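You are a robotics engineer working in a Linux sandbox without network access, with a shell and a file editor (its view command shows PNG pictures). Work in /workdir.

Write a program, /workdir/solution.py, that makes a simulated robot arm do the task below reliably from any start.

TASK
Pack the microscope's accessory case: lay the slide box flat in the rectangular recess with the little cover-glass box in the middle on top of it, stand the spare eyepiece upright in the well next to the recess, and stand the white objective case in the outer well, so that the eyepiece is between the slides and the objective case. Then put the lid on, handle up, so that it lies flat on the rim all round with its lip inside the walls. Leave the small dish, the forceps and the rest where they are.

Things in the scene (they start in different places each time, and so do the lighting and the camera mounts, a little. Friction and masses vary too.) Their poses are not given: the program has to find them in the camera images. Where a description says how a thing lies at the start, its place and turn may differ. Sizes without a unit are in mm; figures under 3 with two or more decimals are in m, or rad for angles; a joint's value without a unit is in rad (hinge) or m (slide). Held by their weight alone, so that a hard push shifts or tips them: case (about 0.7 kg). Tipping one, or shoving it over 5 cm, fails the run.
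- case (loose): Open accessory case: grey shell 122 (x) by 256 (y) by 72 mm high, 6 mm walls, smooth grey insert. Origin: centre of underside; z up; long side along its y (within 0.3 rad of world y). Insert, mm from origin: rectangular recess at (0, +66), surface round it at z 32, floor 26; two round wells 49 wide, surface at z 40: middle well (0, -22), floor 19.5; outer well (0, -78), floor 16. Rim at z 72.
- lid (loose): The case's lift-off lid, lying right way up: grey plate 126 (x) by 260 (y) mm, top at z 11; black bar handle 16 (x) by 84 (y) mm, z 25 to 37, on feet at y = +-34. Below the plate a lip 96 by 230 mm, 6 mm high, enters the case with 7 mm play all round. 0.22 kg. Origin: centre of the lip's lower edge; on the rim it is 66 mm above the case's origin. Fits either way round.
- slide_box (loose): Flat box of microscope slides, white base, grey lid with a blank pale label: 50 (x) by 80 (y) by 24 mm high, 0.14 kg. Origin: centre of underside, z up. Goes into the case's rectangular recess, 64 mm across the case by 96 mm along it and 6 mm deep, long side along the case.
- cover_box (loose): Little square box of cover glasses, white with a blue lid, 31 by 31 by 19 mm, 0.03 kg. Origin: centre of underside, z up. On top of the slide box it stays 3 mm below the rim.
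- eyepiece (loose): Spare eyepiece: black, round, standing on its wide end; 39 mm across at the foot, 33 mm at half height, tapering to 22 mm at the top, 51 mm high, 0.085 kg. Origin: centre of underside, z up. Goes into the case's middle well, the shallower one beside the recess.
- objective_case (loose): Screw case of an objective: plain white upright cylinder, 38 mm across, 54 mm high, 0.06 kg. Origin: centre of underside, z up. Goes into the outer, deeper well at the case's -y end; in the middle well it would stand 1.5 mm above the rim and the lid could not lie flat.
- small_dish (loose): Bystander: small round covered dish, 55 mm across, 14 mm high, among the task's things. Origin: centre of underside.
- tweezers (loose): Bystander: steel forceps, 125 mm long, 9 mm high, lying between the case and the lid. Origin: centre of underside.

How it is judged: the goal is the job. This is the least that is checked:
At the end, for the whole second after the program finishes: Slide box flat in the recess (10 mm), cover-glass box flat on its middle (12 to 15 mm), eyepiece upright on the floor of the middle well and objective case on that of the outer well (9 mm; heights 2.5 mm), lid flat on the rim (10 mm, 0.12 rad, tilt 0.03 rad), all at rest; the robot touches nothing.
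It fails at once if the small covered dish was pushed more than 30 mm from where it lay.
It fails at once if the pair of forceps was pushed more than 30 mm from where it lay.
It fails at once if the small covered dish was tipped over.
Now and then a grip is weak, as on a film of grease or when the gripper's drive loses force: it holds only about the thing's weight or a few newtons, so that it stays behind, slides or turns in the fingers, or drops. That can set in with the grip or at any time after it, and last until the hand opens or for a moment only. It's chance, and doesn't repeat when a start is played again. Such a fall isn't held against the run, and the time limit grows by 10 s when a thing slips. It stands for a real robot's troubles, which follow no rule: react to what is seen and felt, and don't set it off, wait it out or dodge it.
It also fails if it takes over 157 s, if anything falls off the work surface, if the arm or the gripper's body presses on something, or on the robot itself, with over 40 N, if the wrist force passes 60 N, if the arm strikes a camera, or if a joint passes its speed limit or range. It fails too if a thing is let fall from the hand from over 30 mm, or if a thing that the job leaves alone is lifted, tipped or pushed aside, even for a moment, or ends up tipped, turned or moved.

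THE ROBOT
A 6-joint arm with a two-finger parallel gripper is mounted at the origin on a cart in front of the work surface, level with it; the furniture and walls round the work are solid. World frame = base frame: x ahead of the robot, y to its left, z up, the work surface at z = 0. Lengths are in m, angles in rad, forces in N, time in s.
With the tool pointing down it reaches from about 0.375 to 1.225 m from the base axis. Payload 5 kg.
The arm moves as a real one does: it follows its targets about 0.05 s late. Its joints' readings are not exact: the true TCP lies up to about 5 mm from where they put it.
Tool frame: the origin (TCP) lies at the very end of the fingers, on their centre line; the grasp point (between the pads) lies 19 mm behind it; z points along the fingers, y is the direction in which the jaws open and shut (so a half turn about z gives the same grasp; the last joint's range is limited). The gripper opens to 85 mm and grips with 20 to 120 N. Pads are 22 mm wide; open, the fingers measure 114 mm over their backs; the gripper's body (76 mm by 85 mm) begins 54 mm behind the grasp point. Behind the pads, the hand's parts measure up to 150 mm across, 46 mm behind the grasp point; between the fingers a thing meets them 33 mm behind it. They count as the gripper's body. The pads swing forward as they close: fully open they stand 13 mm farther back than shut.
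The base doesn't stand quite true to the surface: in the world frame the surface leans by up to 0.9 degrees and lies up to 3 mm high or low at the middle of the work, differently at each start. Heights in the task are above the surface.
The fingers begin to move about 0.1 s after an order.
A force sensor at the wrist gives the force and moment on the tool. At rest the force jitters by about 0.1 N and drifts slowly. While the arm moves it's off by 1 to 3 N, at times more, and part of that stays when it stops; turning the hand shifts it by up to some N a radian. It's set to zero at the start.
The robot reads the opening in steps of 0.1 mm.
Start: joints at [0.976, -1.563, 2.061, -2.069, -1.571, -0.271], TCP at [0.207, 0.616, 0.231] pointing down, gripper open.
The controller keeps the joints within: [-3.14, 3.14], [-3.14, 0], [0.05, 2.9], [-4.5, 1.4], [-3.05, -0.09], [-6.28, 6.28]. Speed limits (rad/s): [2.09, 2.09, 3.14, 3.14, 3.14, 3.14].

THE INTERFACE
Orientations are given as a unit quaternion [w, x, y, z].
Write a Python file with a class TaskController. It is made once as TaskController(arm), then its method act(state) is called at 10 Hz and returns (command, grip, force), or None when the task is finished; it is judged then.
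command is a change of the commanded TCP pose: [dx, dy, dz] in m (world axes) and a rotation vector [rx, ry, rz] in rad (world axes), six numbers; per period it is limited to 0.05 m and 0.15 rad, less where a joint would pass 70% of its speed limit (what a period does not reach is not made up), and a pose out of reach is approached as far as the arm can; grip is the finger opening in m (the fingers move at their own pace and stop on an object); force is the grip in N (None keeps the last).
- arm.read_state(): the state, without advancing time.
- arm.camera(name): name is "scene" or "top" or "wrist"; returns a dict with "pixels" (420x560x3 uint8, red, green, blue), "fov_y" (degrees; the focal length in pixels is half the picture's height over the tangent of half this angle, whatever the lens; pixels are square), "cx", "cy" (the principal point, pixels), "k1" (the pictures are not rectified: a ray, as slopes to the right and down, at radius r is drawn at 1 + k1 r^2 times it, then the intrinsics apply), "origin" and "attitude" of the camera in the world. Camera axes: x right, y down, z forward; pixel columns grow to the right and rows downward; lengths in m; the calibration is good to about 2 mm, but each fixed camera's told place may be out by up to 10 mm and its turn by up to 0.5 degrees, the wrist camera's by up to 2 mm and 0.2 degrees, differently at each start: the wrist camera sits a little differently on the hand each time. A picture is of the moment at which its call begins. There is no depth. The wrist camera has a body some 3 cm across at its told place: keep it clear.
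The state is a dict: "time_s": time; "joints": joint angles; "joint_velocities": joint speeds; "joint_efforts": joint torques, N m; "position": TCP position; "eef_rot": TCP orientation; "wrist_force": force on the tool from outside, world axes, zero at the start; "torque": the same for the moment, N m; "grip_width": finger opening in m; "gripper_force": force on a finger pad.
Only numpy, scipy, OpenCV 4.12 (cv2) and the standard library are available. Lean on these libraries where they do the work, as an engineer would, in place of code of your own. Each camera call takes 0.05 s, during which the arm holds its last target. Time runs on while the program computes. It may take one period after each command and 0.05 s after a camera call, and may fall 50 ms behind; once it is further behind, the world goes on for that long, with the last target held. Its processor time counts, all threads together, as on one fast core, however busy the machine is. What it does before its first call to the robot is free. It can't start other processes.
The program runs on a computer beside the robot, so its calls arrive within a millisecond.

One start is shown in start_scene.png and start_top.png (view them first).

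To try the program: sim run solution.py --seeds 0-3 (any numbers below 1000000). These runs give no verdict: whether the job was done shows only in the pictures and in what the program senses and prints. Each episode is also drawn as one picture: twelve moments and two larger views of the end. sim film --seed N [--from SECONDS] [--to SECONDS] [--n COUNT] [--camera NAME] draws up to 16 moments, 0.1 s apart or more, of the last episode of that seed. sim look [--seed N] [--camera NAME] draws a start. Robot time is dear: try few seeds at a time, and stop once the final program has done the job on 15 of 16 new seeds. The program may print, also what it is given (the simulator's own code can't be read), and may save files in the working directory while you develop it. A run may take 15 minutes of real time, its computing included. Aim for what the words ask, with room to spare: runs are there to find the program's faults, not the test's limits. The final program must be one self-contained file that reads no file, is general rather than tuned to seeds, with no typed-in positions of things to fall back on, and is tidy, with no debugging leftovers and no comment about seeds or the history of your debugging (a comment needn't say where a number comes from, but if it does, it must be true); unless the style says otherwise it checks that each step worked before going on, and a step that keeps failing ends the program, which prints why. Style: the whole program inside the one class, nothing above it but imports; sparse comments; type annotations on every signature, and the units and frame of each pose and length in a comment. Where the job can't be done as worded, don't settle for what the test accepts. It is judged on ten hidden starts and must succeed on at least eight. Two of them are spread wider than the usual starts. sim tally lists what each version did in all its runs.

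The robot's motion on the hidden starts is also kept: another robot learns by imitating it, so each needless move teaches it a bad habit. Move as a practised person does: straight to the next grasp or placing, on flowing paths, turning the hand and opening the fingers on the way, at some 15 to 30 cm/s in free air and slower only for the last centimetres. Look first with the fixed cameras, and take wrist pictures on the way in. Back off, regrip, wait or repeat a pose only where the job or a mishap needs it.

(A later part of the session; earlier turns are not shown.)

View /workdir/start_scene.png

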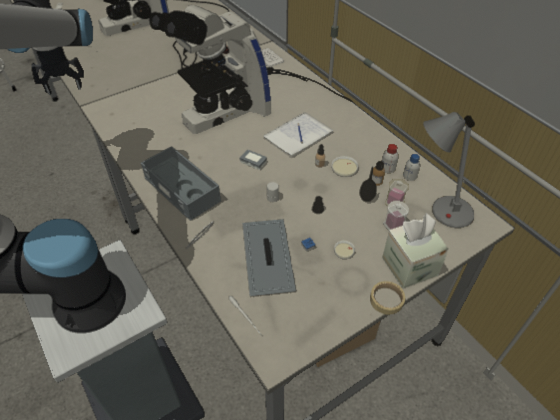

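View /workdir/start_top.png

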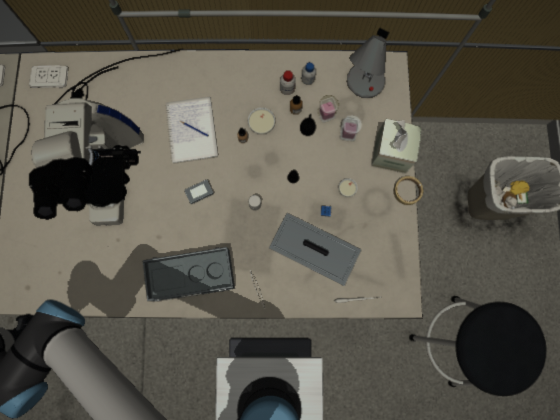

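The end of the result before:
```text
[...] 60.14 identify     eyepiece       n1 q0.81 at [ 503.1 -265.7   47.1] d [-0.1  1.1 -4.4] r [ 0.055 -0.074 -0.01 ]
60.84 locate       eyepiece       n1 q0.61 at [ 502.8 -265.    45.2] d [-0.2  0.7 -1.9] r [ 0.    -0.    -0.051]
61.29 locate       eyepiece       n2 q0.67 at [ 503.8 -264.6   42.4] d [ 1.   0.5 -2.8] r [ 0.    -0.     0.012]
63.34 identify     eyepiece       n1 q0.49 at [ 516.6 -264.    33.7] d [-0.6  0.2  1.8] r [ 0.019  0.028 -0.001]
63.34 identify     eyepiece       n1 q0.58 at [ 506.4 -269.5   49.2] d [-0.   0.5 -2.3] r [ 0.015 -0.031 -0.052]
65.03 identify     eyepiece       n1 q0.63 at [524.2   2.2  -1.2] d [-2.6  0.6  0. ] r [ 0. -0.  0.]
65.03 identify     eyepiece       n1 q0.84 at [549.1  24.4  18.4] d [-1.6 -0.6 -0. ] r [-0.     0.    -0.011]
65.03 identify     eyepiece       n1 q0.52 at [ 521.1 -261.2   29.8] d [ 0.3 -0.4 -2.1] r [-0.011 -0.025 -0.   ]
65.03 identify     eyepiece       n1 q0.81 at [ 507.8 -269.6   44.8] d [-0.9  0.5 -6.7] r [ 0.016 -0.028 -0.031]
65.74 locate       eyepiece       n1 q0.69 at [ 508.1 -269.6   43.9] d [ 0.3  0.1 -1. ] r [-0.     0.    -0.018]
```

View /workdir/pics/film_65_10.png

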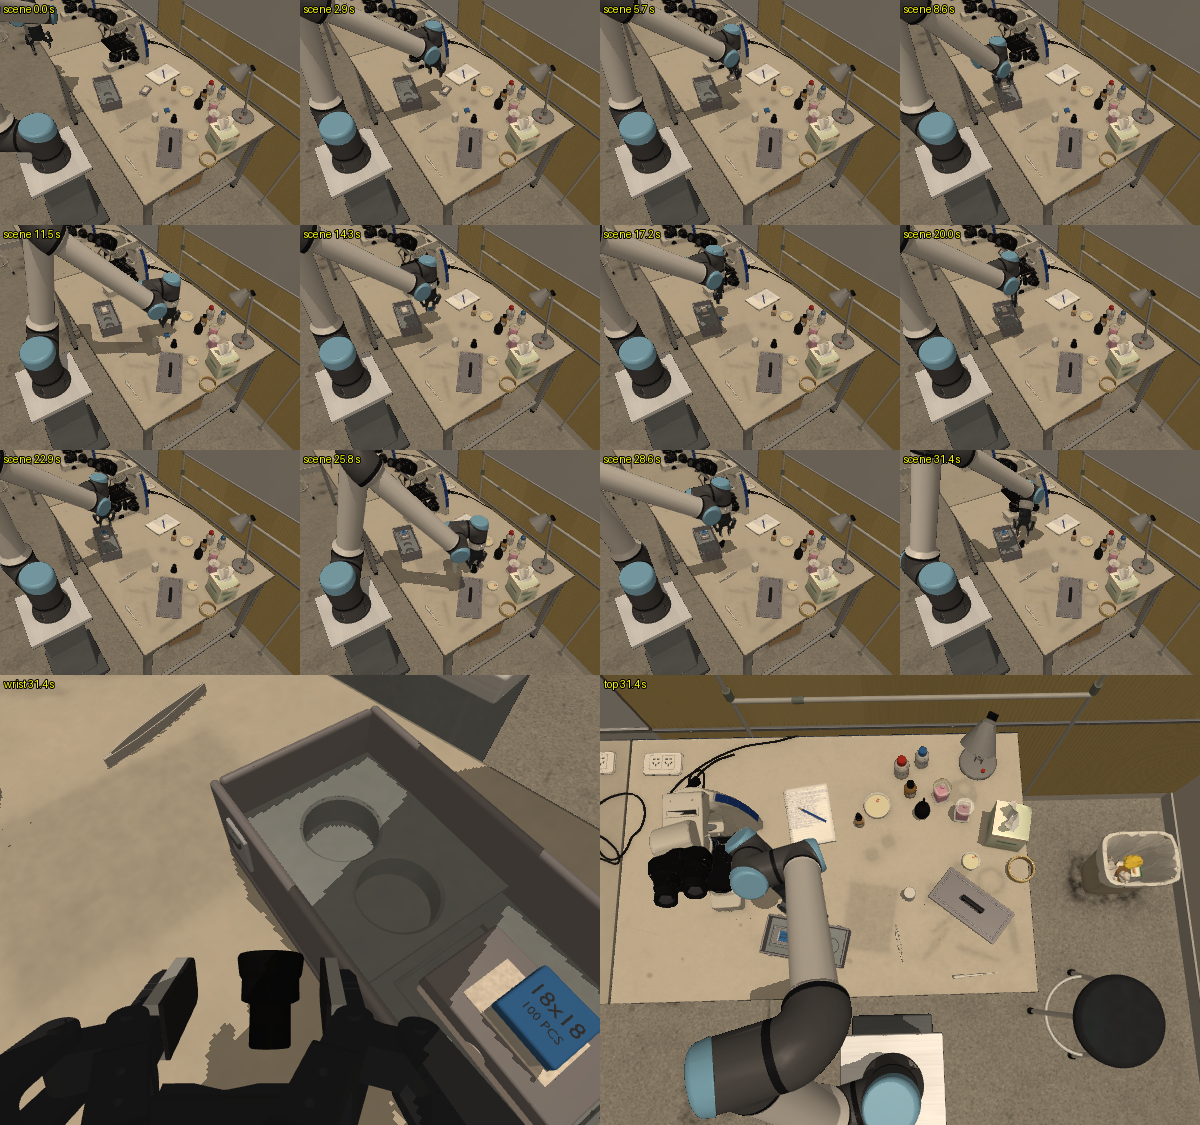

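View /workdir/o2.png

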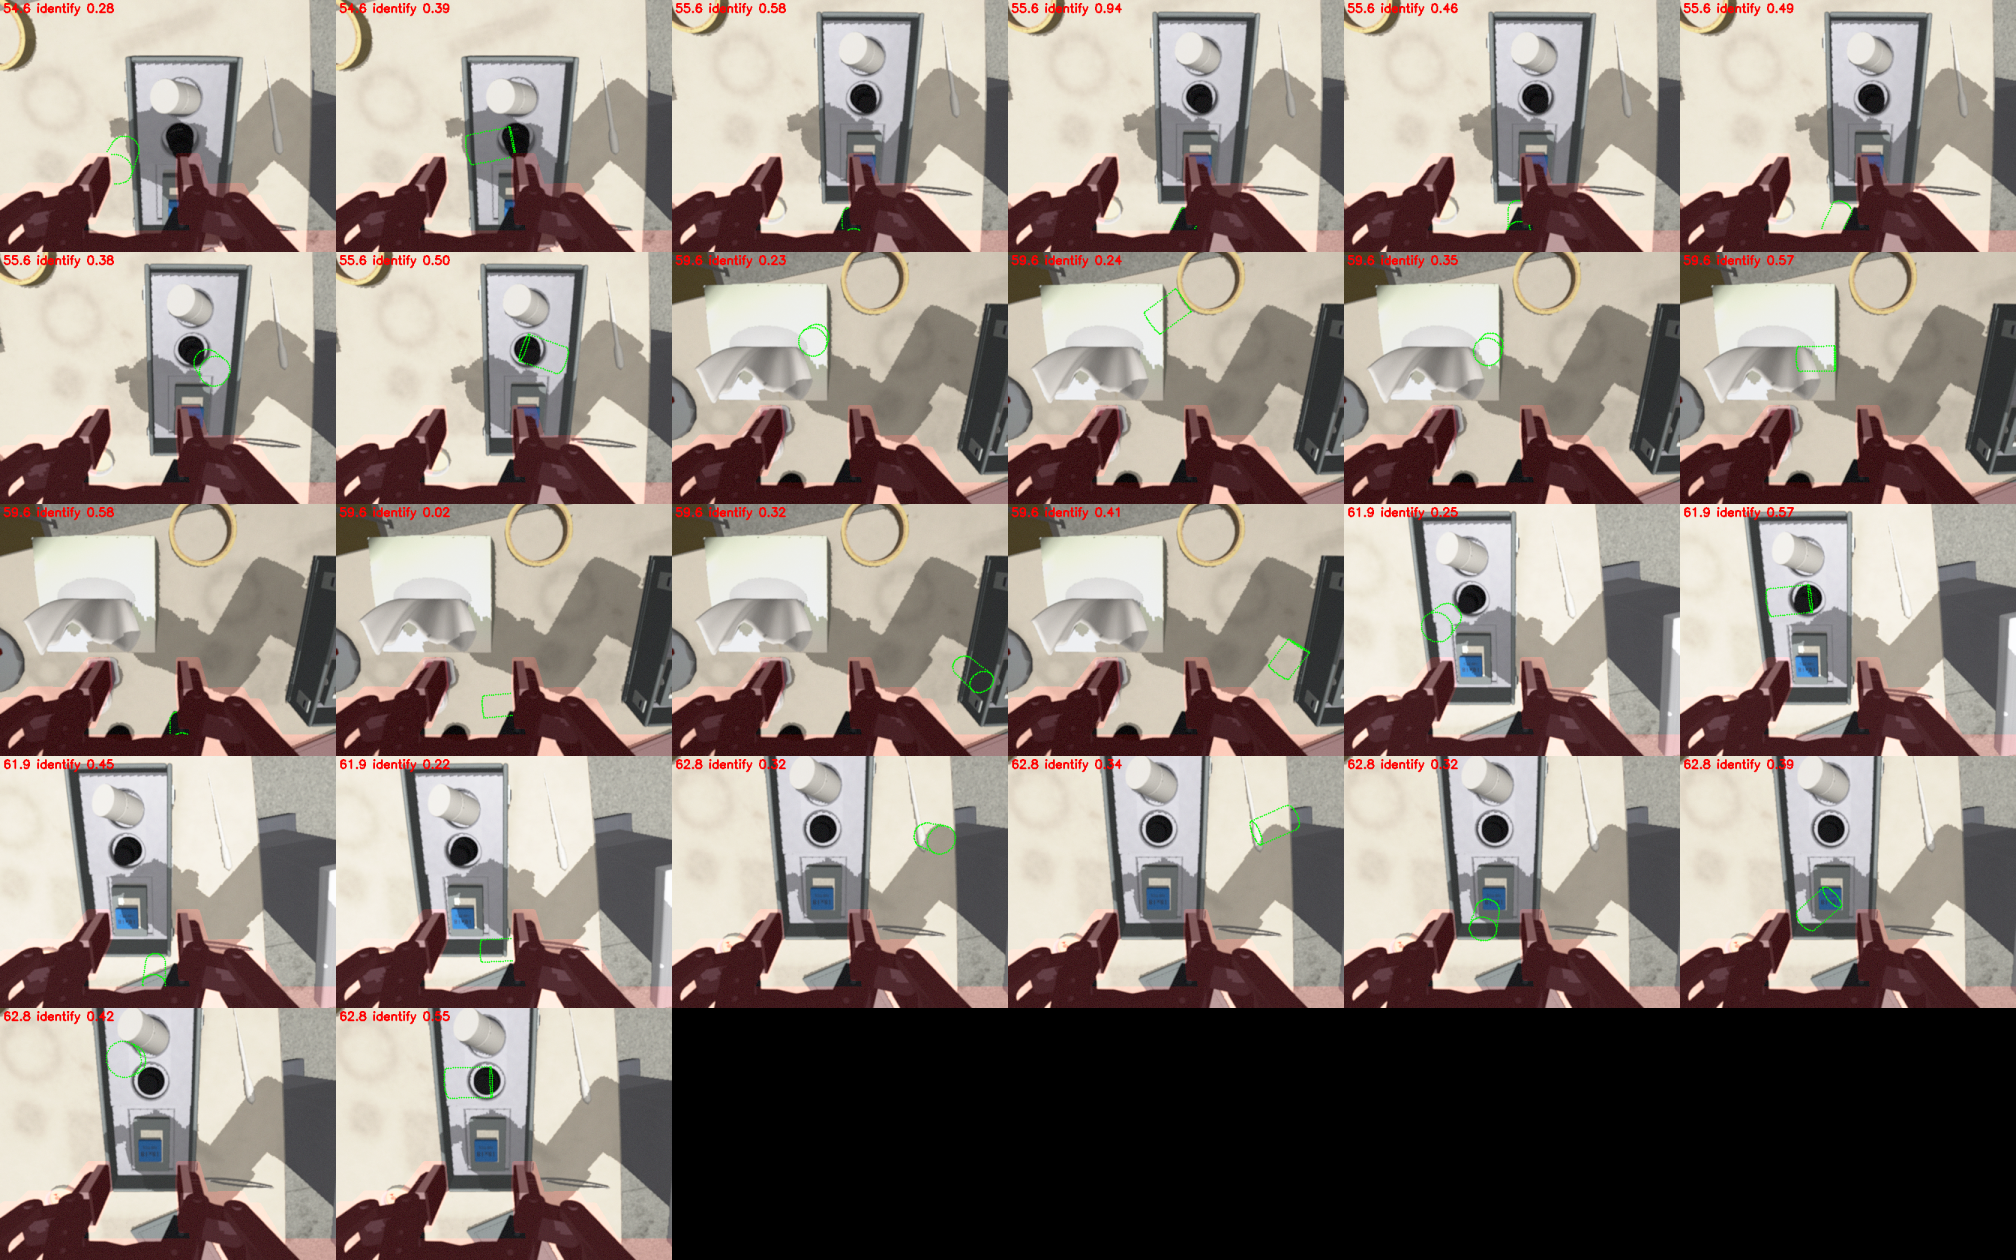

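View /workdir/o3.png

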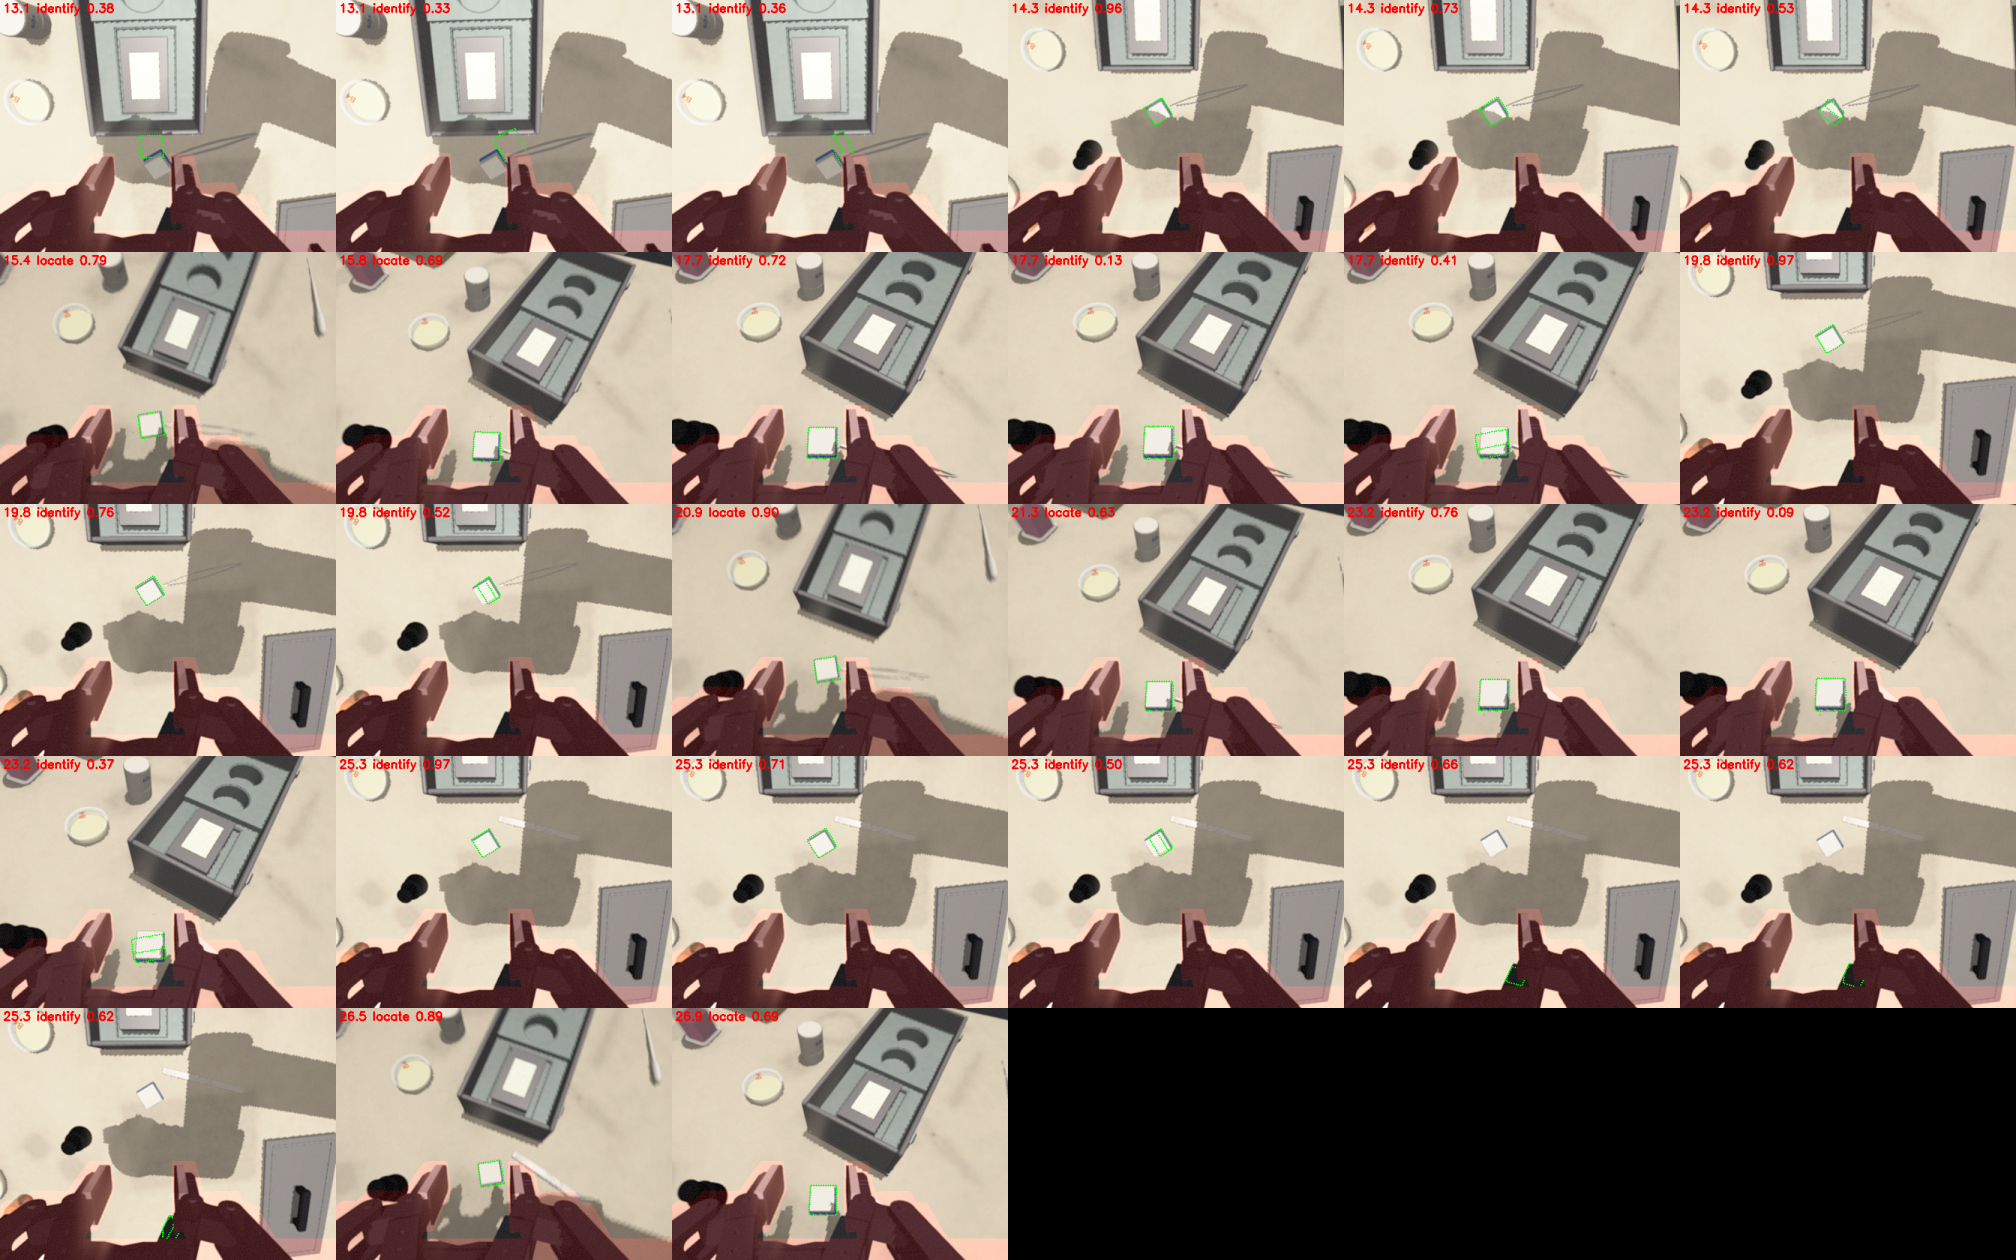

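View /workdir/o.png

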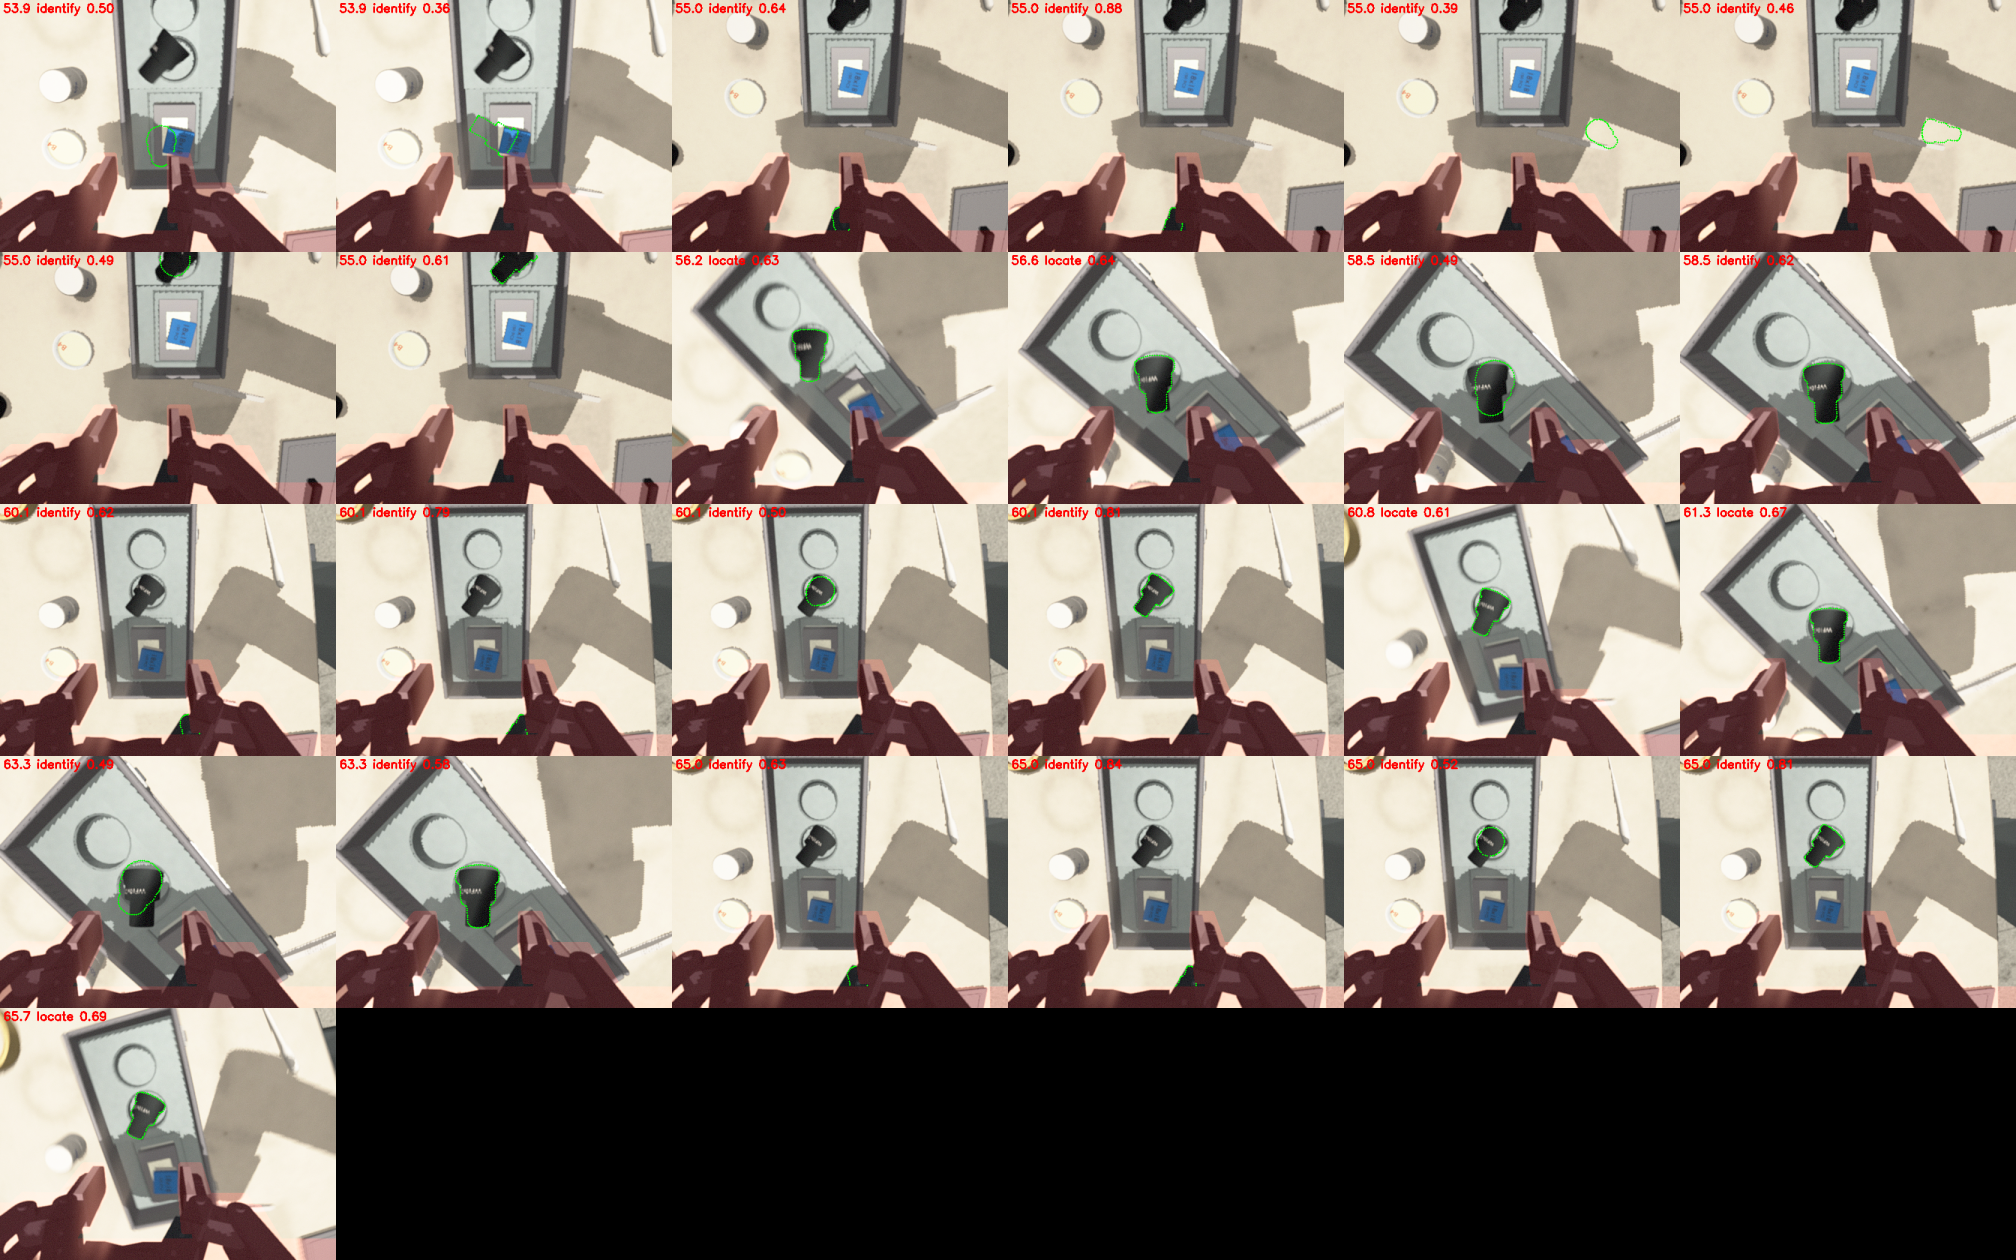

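```bash
cd /workdir; python3 rep.py 6 6 128 | grep -v -E "track|inspect" | awk '$1>18 && $1<30 || $1>93'; python3 - <<'E'
from rep import *
ims=[]
for r,a,b in((6,94,108),(12,54,62)):
  d=pickle.load(open(f'data/run{r}.pkl','rb'));seen=set()
  for f in sorted([f for f in d['fits'] if a<f['t']<b and f['name']=='objective case'],key=lambda f:-f['q']):
    if f['idx'][-1] in seen or f['by']=='inspect_hold': continue
    seen.add(f['idx'][-1]);v=mk(d,f);c=T.project(v,T.apply(f['p'] if r==6 else d['poses']['case']@T.frame((.01,-.078,.025)),np.array([0,0,.027]))).astype(int);w=60;x=np.clip(c[0],w,560-w);y=np.clip(c[1],w,420-w)
    im=cv2.resize(v.pixels[y-w:y+w,x-w:x+w,::-1],(400,400),interpolation=cv2.INTER_CUBIC);cv2.putText(im,'%.1f q%.2f up %.2f'%(f['t'],f['q'],f['p'][2,2]),(5,20),0,.7,(0,0,255),2);ims.append(im)
sheet(ims[:15],'o.png',5,1)
E
```

View /workdir/o.png

```text
19.43 touch slide box early -2.7 width 79.4
21.73 locate       slide box      n1 q0.06 at [719.3  44.4  -1.9] d [1.2 1.2 0. ] r [-0.    -0.    -0.033]
21.73 locate       slide box      n1 q0.06 at [719.3  44.4  -1.9] d [1.2 1.2 0. ] r [-0.    -0.    -0.033]
22.18 locate       slide box      n1 q0.22 at [714.7  29.1  -1.2] d [-0.2 -2.1  0.7] r [ 0.    -0.    -0.045]
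22.18 locate       slide box      n1 q0.22 at [714.7  29.1  -1.2] d [-0.2 -2.1  0.7] r [ 0.    -0.    -0.045]
22.33 identify     slide box      n1 q0.22 at [714.6  29.5   0.7] d [-0.4 -0.1  0.5] r [ 0.    -0.    -0.024]
22.33 identify     slide box      n1 q0.32 at [714.6  36.4  24.1] d [ 0.8  0.1 -0.1] r [-0.    -0.     0.001]
22.33 identify     slide box      n1 q0.34 at [692.4  48.6  40.2] d [ 0.1  1.2 -0. ] r [ 0.    -0.    -0.029]
22.33 identify     slide box      n1 q0.38 at [705.1  39.6  24.7] d [ 0.2 -1.3 -0.5] r [ 0.    -0.     0.002]
24.76 identify     slide box      n1 q0.35 at [664.5 170.8   0.3] d [-2.2 -0.4  0.1] r [ 0.     0.    -0.036]
24.76 identify     slide box      n1 q0.45 at [694.4 159.7  24.2] d [-0.8  0.6 -0. ] r [-0.    0.    0.06]
24.76 identify     slide box      n1 q0.40 at [660.4 154.6  40.2] d [-0.3 -0.9  0. ] r [0.    0.001 0.007]
24.76 identify     slide box      n1 q0.41 at [694.9 158.7  25.1] d [ 1.   0.3 -0.1] r [-0.     0.     0.003]
24.76 identify     slide box      n1 q0.27 at [732.1 244.8  -0.2] d [ 1.1 -0.7 -0.4] r [-0.     0.    -0.066]
24.76 identify     slide box      n1 q0.38 at [717.6 228.6  24.2] d [-1.   0.3 -0. ] r [0.    0.    0.034]
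24.76 identify     slide box      n1 q0.42 at [728.5 272.6  40.2] d [2.  0.4 0.1] r [ 0.    0.   -0.03]
24.76 identify     slide box      n1 q0.36 at [730.9 220.5  25.1] d [ 1.6 -0.9 -0.1] r [-0.     0.     0.043]
24.76 identify     slide box      n1 q0.56 at [719.4 302.4   0.3] d [ 2.4 -0.2  0.1] r [-0.    -0.     0.053]
24.76 identify     slide box      n1 q0.26 at [682.9 273.5  24.5] d [0.4 2.8 0.3] r [ 0.     0.    -0.082]
24.76 identify     slide box      n1 q0.59 at [695.3 315.6  40.1] d [-0.7 -0.5 -0. ] r [ 0.     0.    -0.025]
24.76 identify     slide box      n1 q0.82 at [721.6 313.7  25.2] d [ 2.1 -0.   0. ] r [-0.    -0.     0.003]
26.75 locate       slide box      n1 q0.10 at [713.6 290.8  25.3] d [0.  1.1 0.1] r [-0.    -0.    -0.043]
26.75 locate       slide box      n1 q0.10 at [713.6 290.8  25.3] d [0.  1.1 0.1] r [-0.    -0.    -0.043]
27.00 locate       slide box      n1 q0.12 at [714.7 285.5  24.4] d [ 0.5  1.5 -0.8] r [ 0.     0.    -0.024]
27.00 locate       slide box      n1 q0.12 at [714.7 285.5  24.4] d [ 0.5  1.5 -0.8] r [ 0.     0.    -0.024]
27.15 identify     slide box      n1 q0.15 at [742.9 275.7   0.3] d [ 0.  -0.8  0.1] r [ 0.     0.    -0.013]
27.15 identify     slide box      n1 q0.27 at [736.4 279.4  24.2] d [-0.2  0.7  0. ] r [ 0.    -0.    -0.012]
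27.15 identify     slide box      n1 q0.25 at [720.2 274.7  40.3] d [0.1 0.  0.2] r [ 0.    0.   -0.03]
27.15 identify     slide box      n1 q0.26 at [728.9 281.6  25.1] d [-0.1  0.4 -0. ] r [ 0.   -0.   -0.01]
28.79 identify     slide box      n1 q0.49 at [733.7 189.9  -0.5] d [ 0.   0.3 -0.7] r [-0.    -0.     0.036]
28.79 identify     slide box      n1 q0.90 at [733.7 189.8  23.5] d [-0.1  0.3 -0.6] r [-0.001 -0.     0.035]
95.02 identify     objective case n1 q0.10 at [ 546.7 -102.    -0.6] d [-1.3 -0.9 -0. ] r [ 0.  0. -0.]
95.02 identify     objective case n1 q0.13 at [546.5 -98.2  18.7] d [ 0.4 -0.1  0.1] r [-0.     0.     0.008]
95.86 identify     objective case n1 q0.37 at [475.2 -24.6   1. ] d [0.1 0.6 0.2] r [ 0. -0.  0.]
95.86 identify     objective case n1 q0.95 at [489.2 -12.4  19.5] d [-1.2 -0.6 -0.5] r [ 0.     0.    -0.048]
97.71 locate       objective case n1 q0.91 at [436.4  -5.2  19.4] d [ 0.6  0.9 -0. ] r [ 0.     0.    -0.009]
98.16 locate       objective case n2 q0.86 at [436.1  -4.8  18.9] d [-0.3  0.4 -0.6] r [ 0.     0.    -0.002]
104.01 touch objective case early 3.1 width 37.0
107.41 locate       objective case n1 q0.96 at [510.1 -22.7   3.8] d [ 0.1  0.1 -0.3] r [ 0.  0. -0.]
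107.86 locate       objective case n2 q0.96 at [510.5 -22.4   3. ] d [ 0.4  0.3 -0.8] r [ 0.  0. -0.]
112.11 touch objective case early 0.9 width 37.1
112.71 confirm      objective case n1 q0.90 at [  0.1 -78.1  18.1] d [ 0.3 -0.1  0.7] r [ 0.005  0.003 -0.   ]
114.66 locate       lid            n1 q0.85 at [ 507.5 -291.4    0.3] d [-0.2 -1.1  2.4] r [-0.     0.    -0.006]
114.91 locate       lid            n2 q0.86 at [ 507.4 -291.7    0.7] d [-0.1 -0.3  0.3] r [0. 0. 0.]
117.26 identify     lid            n1 q0.87 at [ 506.4 -291.8    0.6] d [-0.6 -0.4  1. ] r [0.001 0.001 0.005]
117.76 locate       lid            n1 q0.90 at [ 506.5 -291.7    0.9] d [0.1 0.1 0.3] r [ 0.     0.    -0.002]
121.01 identify     lid            n1 q0.73 at [ 475.5 -135.9    1.5] d [ 0.2 -0.4  1.1] r [0.    0.001 0.011]
121.56 locate       lid            n1 q0.87 at [ 473.1 -121.5    2.8] d [-0.7  5.6  1.3] r [-0.     0.    -0.001]
121.81 locate       lid            n2 q0.90 at [ 473.1 -121.5    2.5] d [-0.1  0.1 -0.3] r [-0.  0.  0.]
126.76 touch lid early -1.6 width 15.5
127.56 confirm      lid            n1 q0.91 at [ 0.6  0.6 65.3] d [0.9 0.5 0.7] r [-0.002  0.003  0.   ]
```

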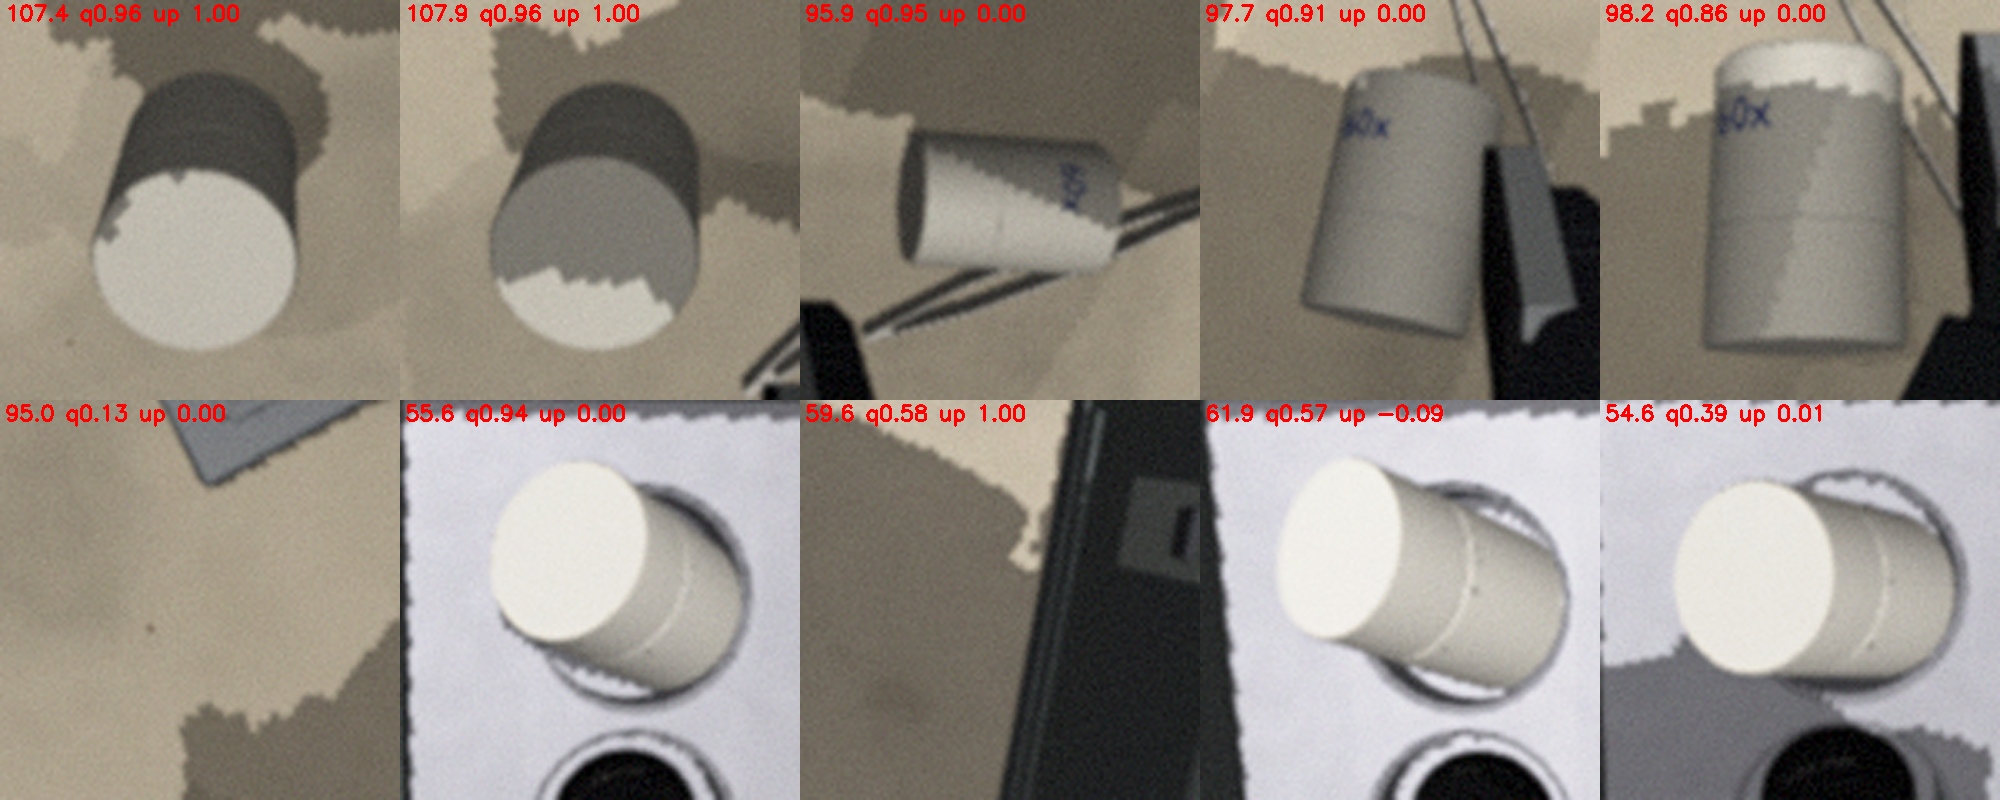

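```bash
cd /workdir; python3 - <<'E'
from ed import *
import ed
fn('fetch','''
    def fetch(self, name: str) -> Iterator[np.ndarray]:
        self.poses[name] = self.expected(name)
        _, width, self.opening = self.GRIPS[name]
        if self.fallen(name):
            width = np.ptp(self.bulk[name][:, int(name == "slide box" and abs(self.poses[name][2, 0]) > 0.7)])
            self.opening = min(width + 0.013, 0.085)
        goal = self.choose_grasp(name)
        grasp = np.linalg.inv(self.poses[name]) @ self.hand_pose(goal)
        awkward = self.fallen(name) or self.crowding(goal, self.obstacles(name, 0.13)) > 10
        short = np.array([0, 0, 0.025 * awkward, 0, 0])  # the part of the way in that is felt out slowly
        views: list[SimpleNamespace] = []

        def look(view: SimpleNamespace, last: bool) -> np.ndarray:
            if not self.locate(name, view, views) and last:
                raise self.Mishap("it is not where it was expected")
            goal[:] = self.stance_of(self.poses[name] @ grasp, goal[3])
            goal[2] = max(goal[2], self.floor(goal[:3]) + 0.001 + 0.011 * abs(goal[4]))
            return goal + short

        bumped = yield from self.travel(goal + short, self.ground(goal) + self.CRUISE, look)
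        while not bumped and self.stance[2] > goal[2] + 0.001:
            yield self.step(self.stance - (0, 0, 0.0012, 0, 0))
            bumped = self.pushed() > 4
        if bumped:
            yield self.halt(0.002)
            if self.stance[2] > goal[2] + 0.01:
                raise self.Mishap("the fingers met something on the way down")
        self.moved.add(name)
        yield from self.grip(*((0.019, 0.041) if name == "eyepiece" else (width - 0.004, width + 0.004)))
        hand = self.tool_pose(self.state)
        self.held = np.linalg.inv(hand) @ self.poses[name]
        self.held[1, 3] -= self.apply(self.held, self.bulk[name].mean(0))[1]  # the jaws centre it
        if not np.allclose(hand[:3, :3], self.target[:3, :3], atol=0.02):  # the controller cut a command short
            self.target = hand
''')
fn('halt','''
    def halt(self, lift: float = 0.0) -> np.ndarray:
        """Takes back whatever part of a descent the arm has not made yet."""
        self.speed = 0.0
        return self.step(np.r_[self.stance[:2], max(self.stance[2], self.state["position"][2] + lift), self.stance[3:]])
''')
fn('feel','''
    def feel(self, name: str) -> None:
        """Keeps track of the carried thing, and notices when it has gone."""
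        if self.state["grip_width"] < self.narrowest:
            self.poses[name][:2, 3] = (self.target @ self.held)[:2, 3]  # it flies on with the hand
            raise self.Mishap("it slipped out of the fingers")
        self.poses[name] = self.tool_pose(self.state) @ self.held
''')
a=ed.s.index("            toward = axis if");b=ed.s.index("        else:\n            # Leaning")
ed.s=ed.s[:a]+'''            upside_down = axis[2] < -0.7
            toward = pose[:3, 1] if upside_down else axis
            for half_turns in np.arange(-2, 2.1, 0.5 if upside_down and name == "cover box" else 1):
                for side in (0, -1, 1) if upside_down else (0, np.cos(half_turns * np.pi)):
                    height = max(middle[2] - 0.008, heights.max() - 0.035, heights.min() + (0.012 if side else 0.006))
                    yaw = np.arctan2(toward[1], toward[0]) + half_turns * np.pi
                    options.append((1 + side if side else 7, np.r_[middle[:2], height, yaw, side * np.pi / 4]))
'''+ed.s[b:]
fn('crowding','''
    def crowding(self, stance: np.ndarray, obstacles: np.ndarray) -> float:
        """A penalty, 10 at touching, for nearing obstacles or for the camera or wrist leaving the clear room."""
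        hand = self.hand_pose(stance)
        camera, wrist = self.apply(hand, np.array([self.CAMERA, self.WRIST]))
        outside = max(0, camera[0] - self.CLEAR[0], (camera[0] > 0.62) * (self.CLEAR[1] - camera[1]),
                      (camera[0] > 0.52) * (camera[1] - self.CLEAR[2]))
        if abs(stance[4]) > 0.5:  # a slanted hand brings the arm's wrist joints low
            outside += max(0, 0.38 - wrist[0], wrist[0] + 0.06 - self.CLEAR[0], wrist[1] + 0.08 - self.CLEAR[2],
                           (wrist[0] > 0.58) * (self.CLEAR[1] + 0.1 - wrist[1])) * 5
        local = self.apply(np.linalg.inv(hand), obstacles)
        gap = 0.014
        for box in self.hand_boxes(self.opening):
            beyond = np.maximum(box.min(0) - local, local - box.max(0))
            gap = (np.linalg.norm(np.maximum(beyond, 0), axis=1) + np.minimum(beyond.max(1), 0)).min(initial=gap)
        return 200 * outside + 10 * (1 - gap / 0.014) ** 2
''')
rep("np.arange(0.45, 0.73, 0.03), np.arange(-0.3, 0.22, 0.03)","np.arange(0.42, 0.71, 0.03), np.arange(-0.33, 0.22, 0.03)")
rep("options[:120]","options")
rep("    def top_error(",'''    def floor(self, at: np.ndarray) -> float:
        """World height of the bench, or of the insert or the lid, at a world place."""
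        if self.over("case", at):
            by_wells = self.apply(np.linalg.inv(self.poses["case"]), at)[1] < 0.01
            return self.poses["case"][2, 3] + (0.040 if by_wells else 0.032)
        return self.ground(at) + 0.011 * ("lid" not in self.moved and self.over("lid", at))

    def top_error(''')
rep("""        view.blind[-36:] = 1
""","""        self.hide(view, view.hand, [self.prism((38, 130), -90, -82), self.prism((38, 30), -85, -62, (0, 30))])
""")
rep('''"odd": np.maximum(ramp(abs(tint), 0.05, 0.11), ramp(light, 0.08, 0.2))}''','''"odd": np.maximum(np.maximum(ramp(abs(tint), 0.03, 0.09), ramp(light, 0.08, 0.2)), dark)}''')
rep("""        odd = (self.cues(top, grid, free)["odd"] > 0.5) & (taken[row, col] == 0)
""","""        odd = (cv2.dilate(self.cues(top, grid, free)["odd"], np.ones((2, 2))) > 0.5) & (taken[row, col] == 0)
""")
ed.s=ed.s.replace('''"objective case": ("light", (34,), (76,), 1)}''','''"objective case": ("tint", (34,), (76,), -1)}''')
rep("""        return self.identify(name, view, self.blobs(name, view), 0.5)
""","""        seats = [self.seat(name)[:3, 3]] if self.over("case", place, 0.05) else []
        return self.identify(name, view, self.blobs(name, view) + seats, 0.5)
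""")
fn('identify','''
    def identify(self, name: str, view: SimpleNamespace, places: list[np.ndarray], least: float) -> bool:
        """Tries every way the thing can rest at each of the world places, and keeps the best fit."""
        best = least
        for place in places:
            leaning = [(0, 0.5, 0), (0, 1.0, 0)] if name in self.ROUND and self.over("case", place) else []
            for rest in [(0, 0, 0)] + self.RESTS[name] + leaning:
                pose, quality = self.try_rest(name, view, place, rest)
                if quality > best:
                    best, self.poses[name] = quality, pose
                if best > 0.78:
                    break
            if best > max(least, 0.65):
                break
        if best > least:
            self.moved.add(name)
        return best > least

    def try_rest(self, name: str, view: SimpleNamespace, place: np.ndarray, rest: Sequence[float]) -> tuple[np.ndarray, float]:
        """The best pose near a world place for one way of resting, and how well it fits."""
        centre, tilt = self.bulk[name].mean(0), max(rest)
        floor = self.floor(place)
        if self.over("case", place) and (name == "lid" or name in self.ROUND and tilt < 1.2):
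            floor = self.seat(name)[2, 3]
        pose = self.frame(place, rest) @ self.frame(-centre)
        pose[2, 3] += floor - self.corners(name, pose)[:, 2].min()
        spins = tilt > 0 or name not in self.ROUND
        turns = np.arange(0, 2 * np.pi if 0 < tilt < 2 else np.pi, 0.04 if name == "lid" else 0.18) if spins else [0]
        pose = self.search(name, pose, view, (0.027, 0.027), turns, pivot=place)
        rock = 0.1 if self.over("case", place, 0.13 if name == "lid" else 0.03) else 0.005
        slack = (0.01, 0.01, 0.001 + 0.1 * rock, rock, rock, 0.1 * spins)
        pose, quality = self.fit(name, pose, [view], slack, spans=(6, 5, 4, 3, 2, 2))
        open_view = SimpleNamespace(**{**vars(view), "blind": np.zeros_like(view.blind)})
        if len(self.outline(name, pose, view)[0]) < max(30, 0.6 * len(self.outline(name, pose, open_view)[0])):
            return pose, 0.0
        if abs(pose[2, 2]) < 0.35 and name != "eyepiece" and self.topness(name, pose, view) < 0:
            middle = self.apply(pose, centre)
            pose = self.frame(middle, (0, 0, np.pi)) @ self.frame(-middle) @ pose
        if name == "cover box" and (self.tints(name, pose, view, [0.0165])[0] > 0.3) != (tilt < 2):
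            quality /= 2
        return pose, quality * (0.87 if tilt else 1)
''')
fn('reversed','''
    def topness(self, name: str, pose: np.ndarray, view: SimpleNamespace) -> float:
        """Positive if a thing on its side has its top where the pose says, negative if at the other end."""
        if name != "objective case":  # a box's lid is bluer than its base
            return float(np.diff(self.tints(name, pose, view, np.array([0.15, 0.87]) * self.bulk[name][-1, 2]))[0])
        eye = self.apply(np.linalg.inv(pose), view.origin)
        height, angle = np.meshgrid(np.linspace(0, 0.054, 109), np.arctan2(eye[1], eye[0]) + np.linspace(-1.1, 1.1, 45))
        wall = self.apply(pose, np.dstack([0.019 * np.cos(angle), 0.019 * np.sin(angle), height]))
        skin = np.log(cv2.remap(view.pixels, self.project(view, wall).astype(np.float32), None, cv2.INTER_LINEAR) + np.float32(8))
        # Its blue print is near the top, and its seam is a little below the middle.
        ink = cv2.blur(skin[..., 2] - skin[..., 0], (9, 9)).max(0)
        light = skin.mean(2)
        seam = abs(np.median(cv2.blur(light, (3, 5)) - cv2.blur(light, (13, 5)), axis=0))
        return float(ink[78:96].max() - ink[13:31].max() + 5 * (seam[36:48].max() - seam[61:73].max()))
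''')
rep("""        slack = (0.01, 0.01, 0.004, 0, 0, 0 if name in self.ROUND and not self.fallen(name) else 0.1)
        for views in ([earlier + [view]] if earlier or strayed else []) + [[view]]:
""","""        spin = 0 if name in self.ROUND and self.poses[name][2, 2] > 0.98 else 0.1
        rock = 0.03 * (strayed and self.over("case", self.poses[name][:3, 3]))
        slack = (0.01, 0.01, 0.001 if strayed and not rock else 0.004, rock, rock, spin)
        for views in ([earlier + [view]] if earlier else []) + [[view]]:
""")
rep("reach = 0.008 if strayed else 0.03","reach = 0.012 if strayed else 0.03")
rep("solids, marks = [self.bulk[name]], solids if pose[2, 2] > -0.7 else []","solids, marks = solids + [self.bulk[name] * (0.96, 0.96, 0.75)], solids if pose[2, 2] > -0.7 else []")
save()
E
python3 - <<'E'
from rep import *
d=pickle.load(open('data/run6.pkl','rb'))
for f in d['fits']:
    if f['name']=='objective case' and abs(f['p'][2,2])<.3 and f['q']>.8:
        v=mk(d,f);p=f['p'];print(f['t'],p[:3,2],T.topness(f['name'],p,v), T.project(v,T.apply(p,np.array([[0,0,0],[0,0,.054]]))).round().ravel())
        eye=T.apply(np.linalg.inv(p),v.origin);h,a=np.meshgrid(np.linspace(0,.054,109),np.arctan2(eye[1],eye[0])+np.linspace(-1.1,1.1,45))
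        sk=np.log(cv2.remap(v.pixels,T.project(v,T.apply(p,np.dstack([.019*np.cos(a),.019*np.sin(a),h]))).astype(np.float32),None,1)+np.float32(8));l=sk.mean(2)
        print((np.median(cv2.blur(l,(3,5))-cv2.blur(l,(13,5)),axis=0)[30:80:2]*1000).round());print((cv2.blur(sk[...,2]-sk[...,0],(9,9)).max(0)[::6]*100).round())
ims=[]
for r in (6,19):
  d=pickle.load(open(f'data/run{r}.pkl','rb'))
  for n,c,st in [s for s in d['shots'] if s[0]=='wrist'][0:12:3]:
    T.arm=type('A',(),dict(read_state=lambda s:st,camera=lambda s,n:c))();v=T.wrist_view();ims.append(draw('lid',T.frame((9,9,0)),v))
sheet(ims,'o.png',4,.8)
E
```

View /workdir/o.png

```text
95.8583 [-0.9888  0.1492  0.0001] 0.20721527934074402 [351. 243. 406. 247.]
[ -2.  -0.   4.  10.   4. -13. -13.  -1.  10.   3.  -0.  -2.   3.   4.  -3.   0.   2.   3.  -2.   0.   3.   2.   3.  -1.  -2.]
[-8. -8. -8. -8. -9. -9. -8. -8. -8. -9. -8. -8. -6.  5.  5. -5. -8. -9. -9.]
97.7083 [ 0.9874 -0.1584  0.0001] -0.19736918807029724 [285. 248. 271. 316.]
[-20. -11.   6.  17.   3.   5.  -3.   0.   2.  -1.  -0.   0.   2.   1.   1.   6.   9.  -3. -17.  -7.   6.   4.   1.  -1.  -1.]
[-9. -9. -9. -5.  6. 10. -5. -8. -9. -9. -9. -9. -9. -9. -9. -9. -9. -9. -9.]
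98.1583 [ 0.987  -0.1609  0.0001] -0.2687514126300812 [257. 274. 255. 358.]
[ -6.  -6.   5.   8.   3.  -1.   1.   2.  -2.  -4.  -0.   2.   1.  -2.   1.   7.  13.  -0. -27.  -7.  10.   6.   1.  -3.   0.]
[-8. -8. -8. -5.  5.  7. -6. -8. -9. -9. -8. -8. -8. -8. -9. -9. -9. -9. -8.]
```

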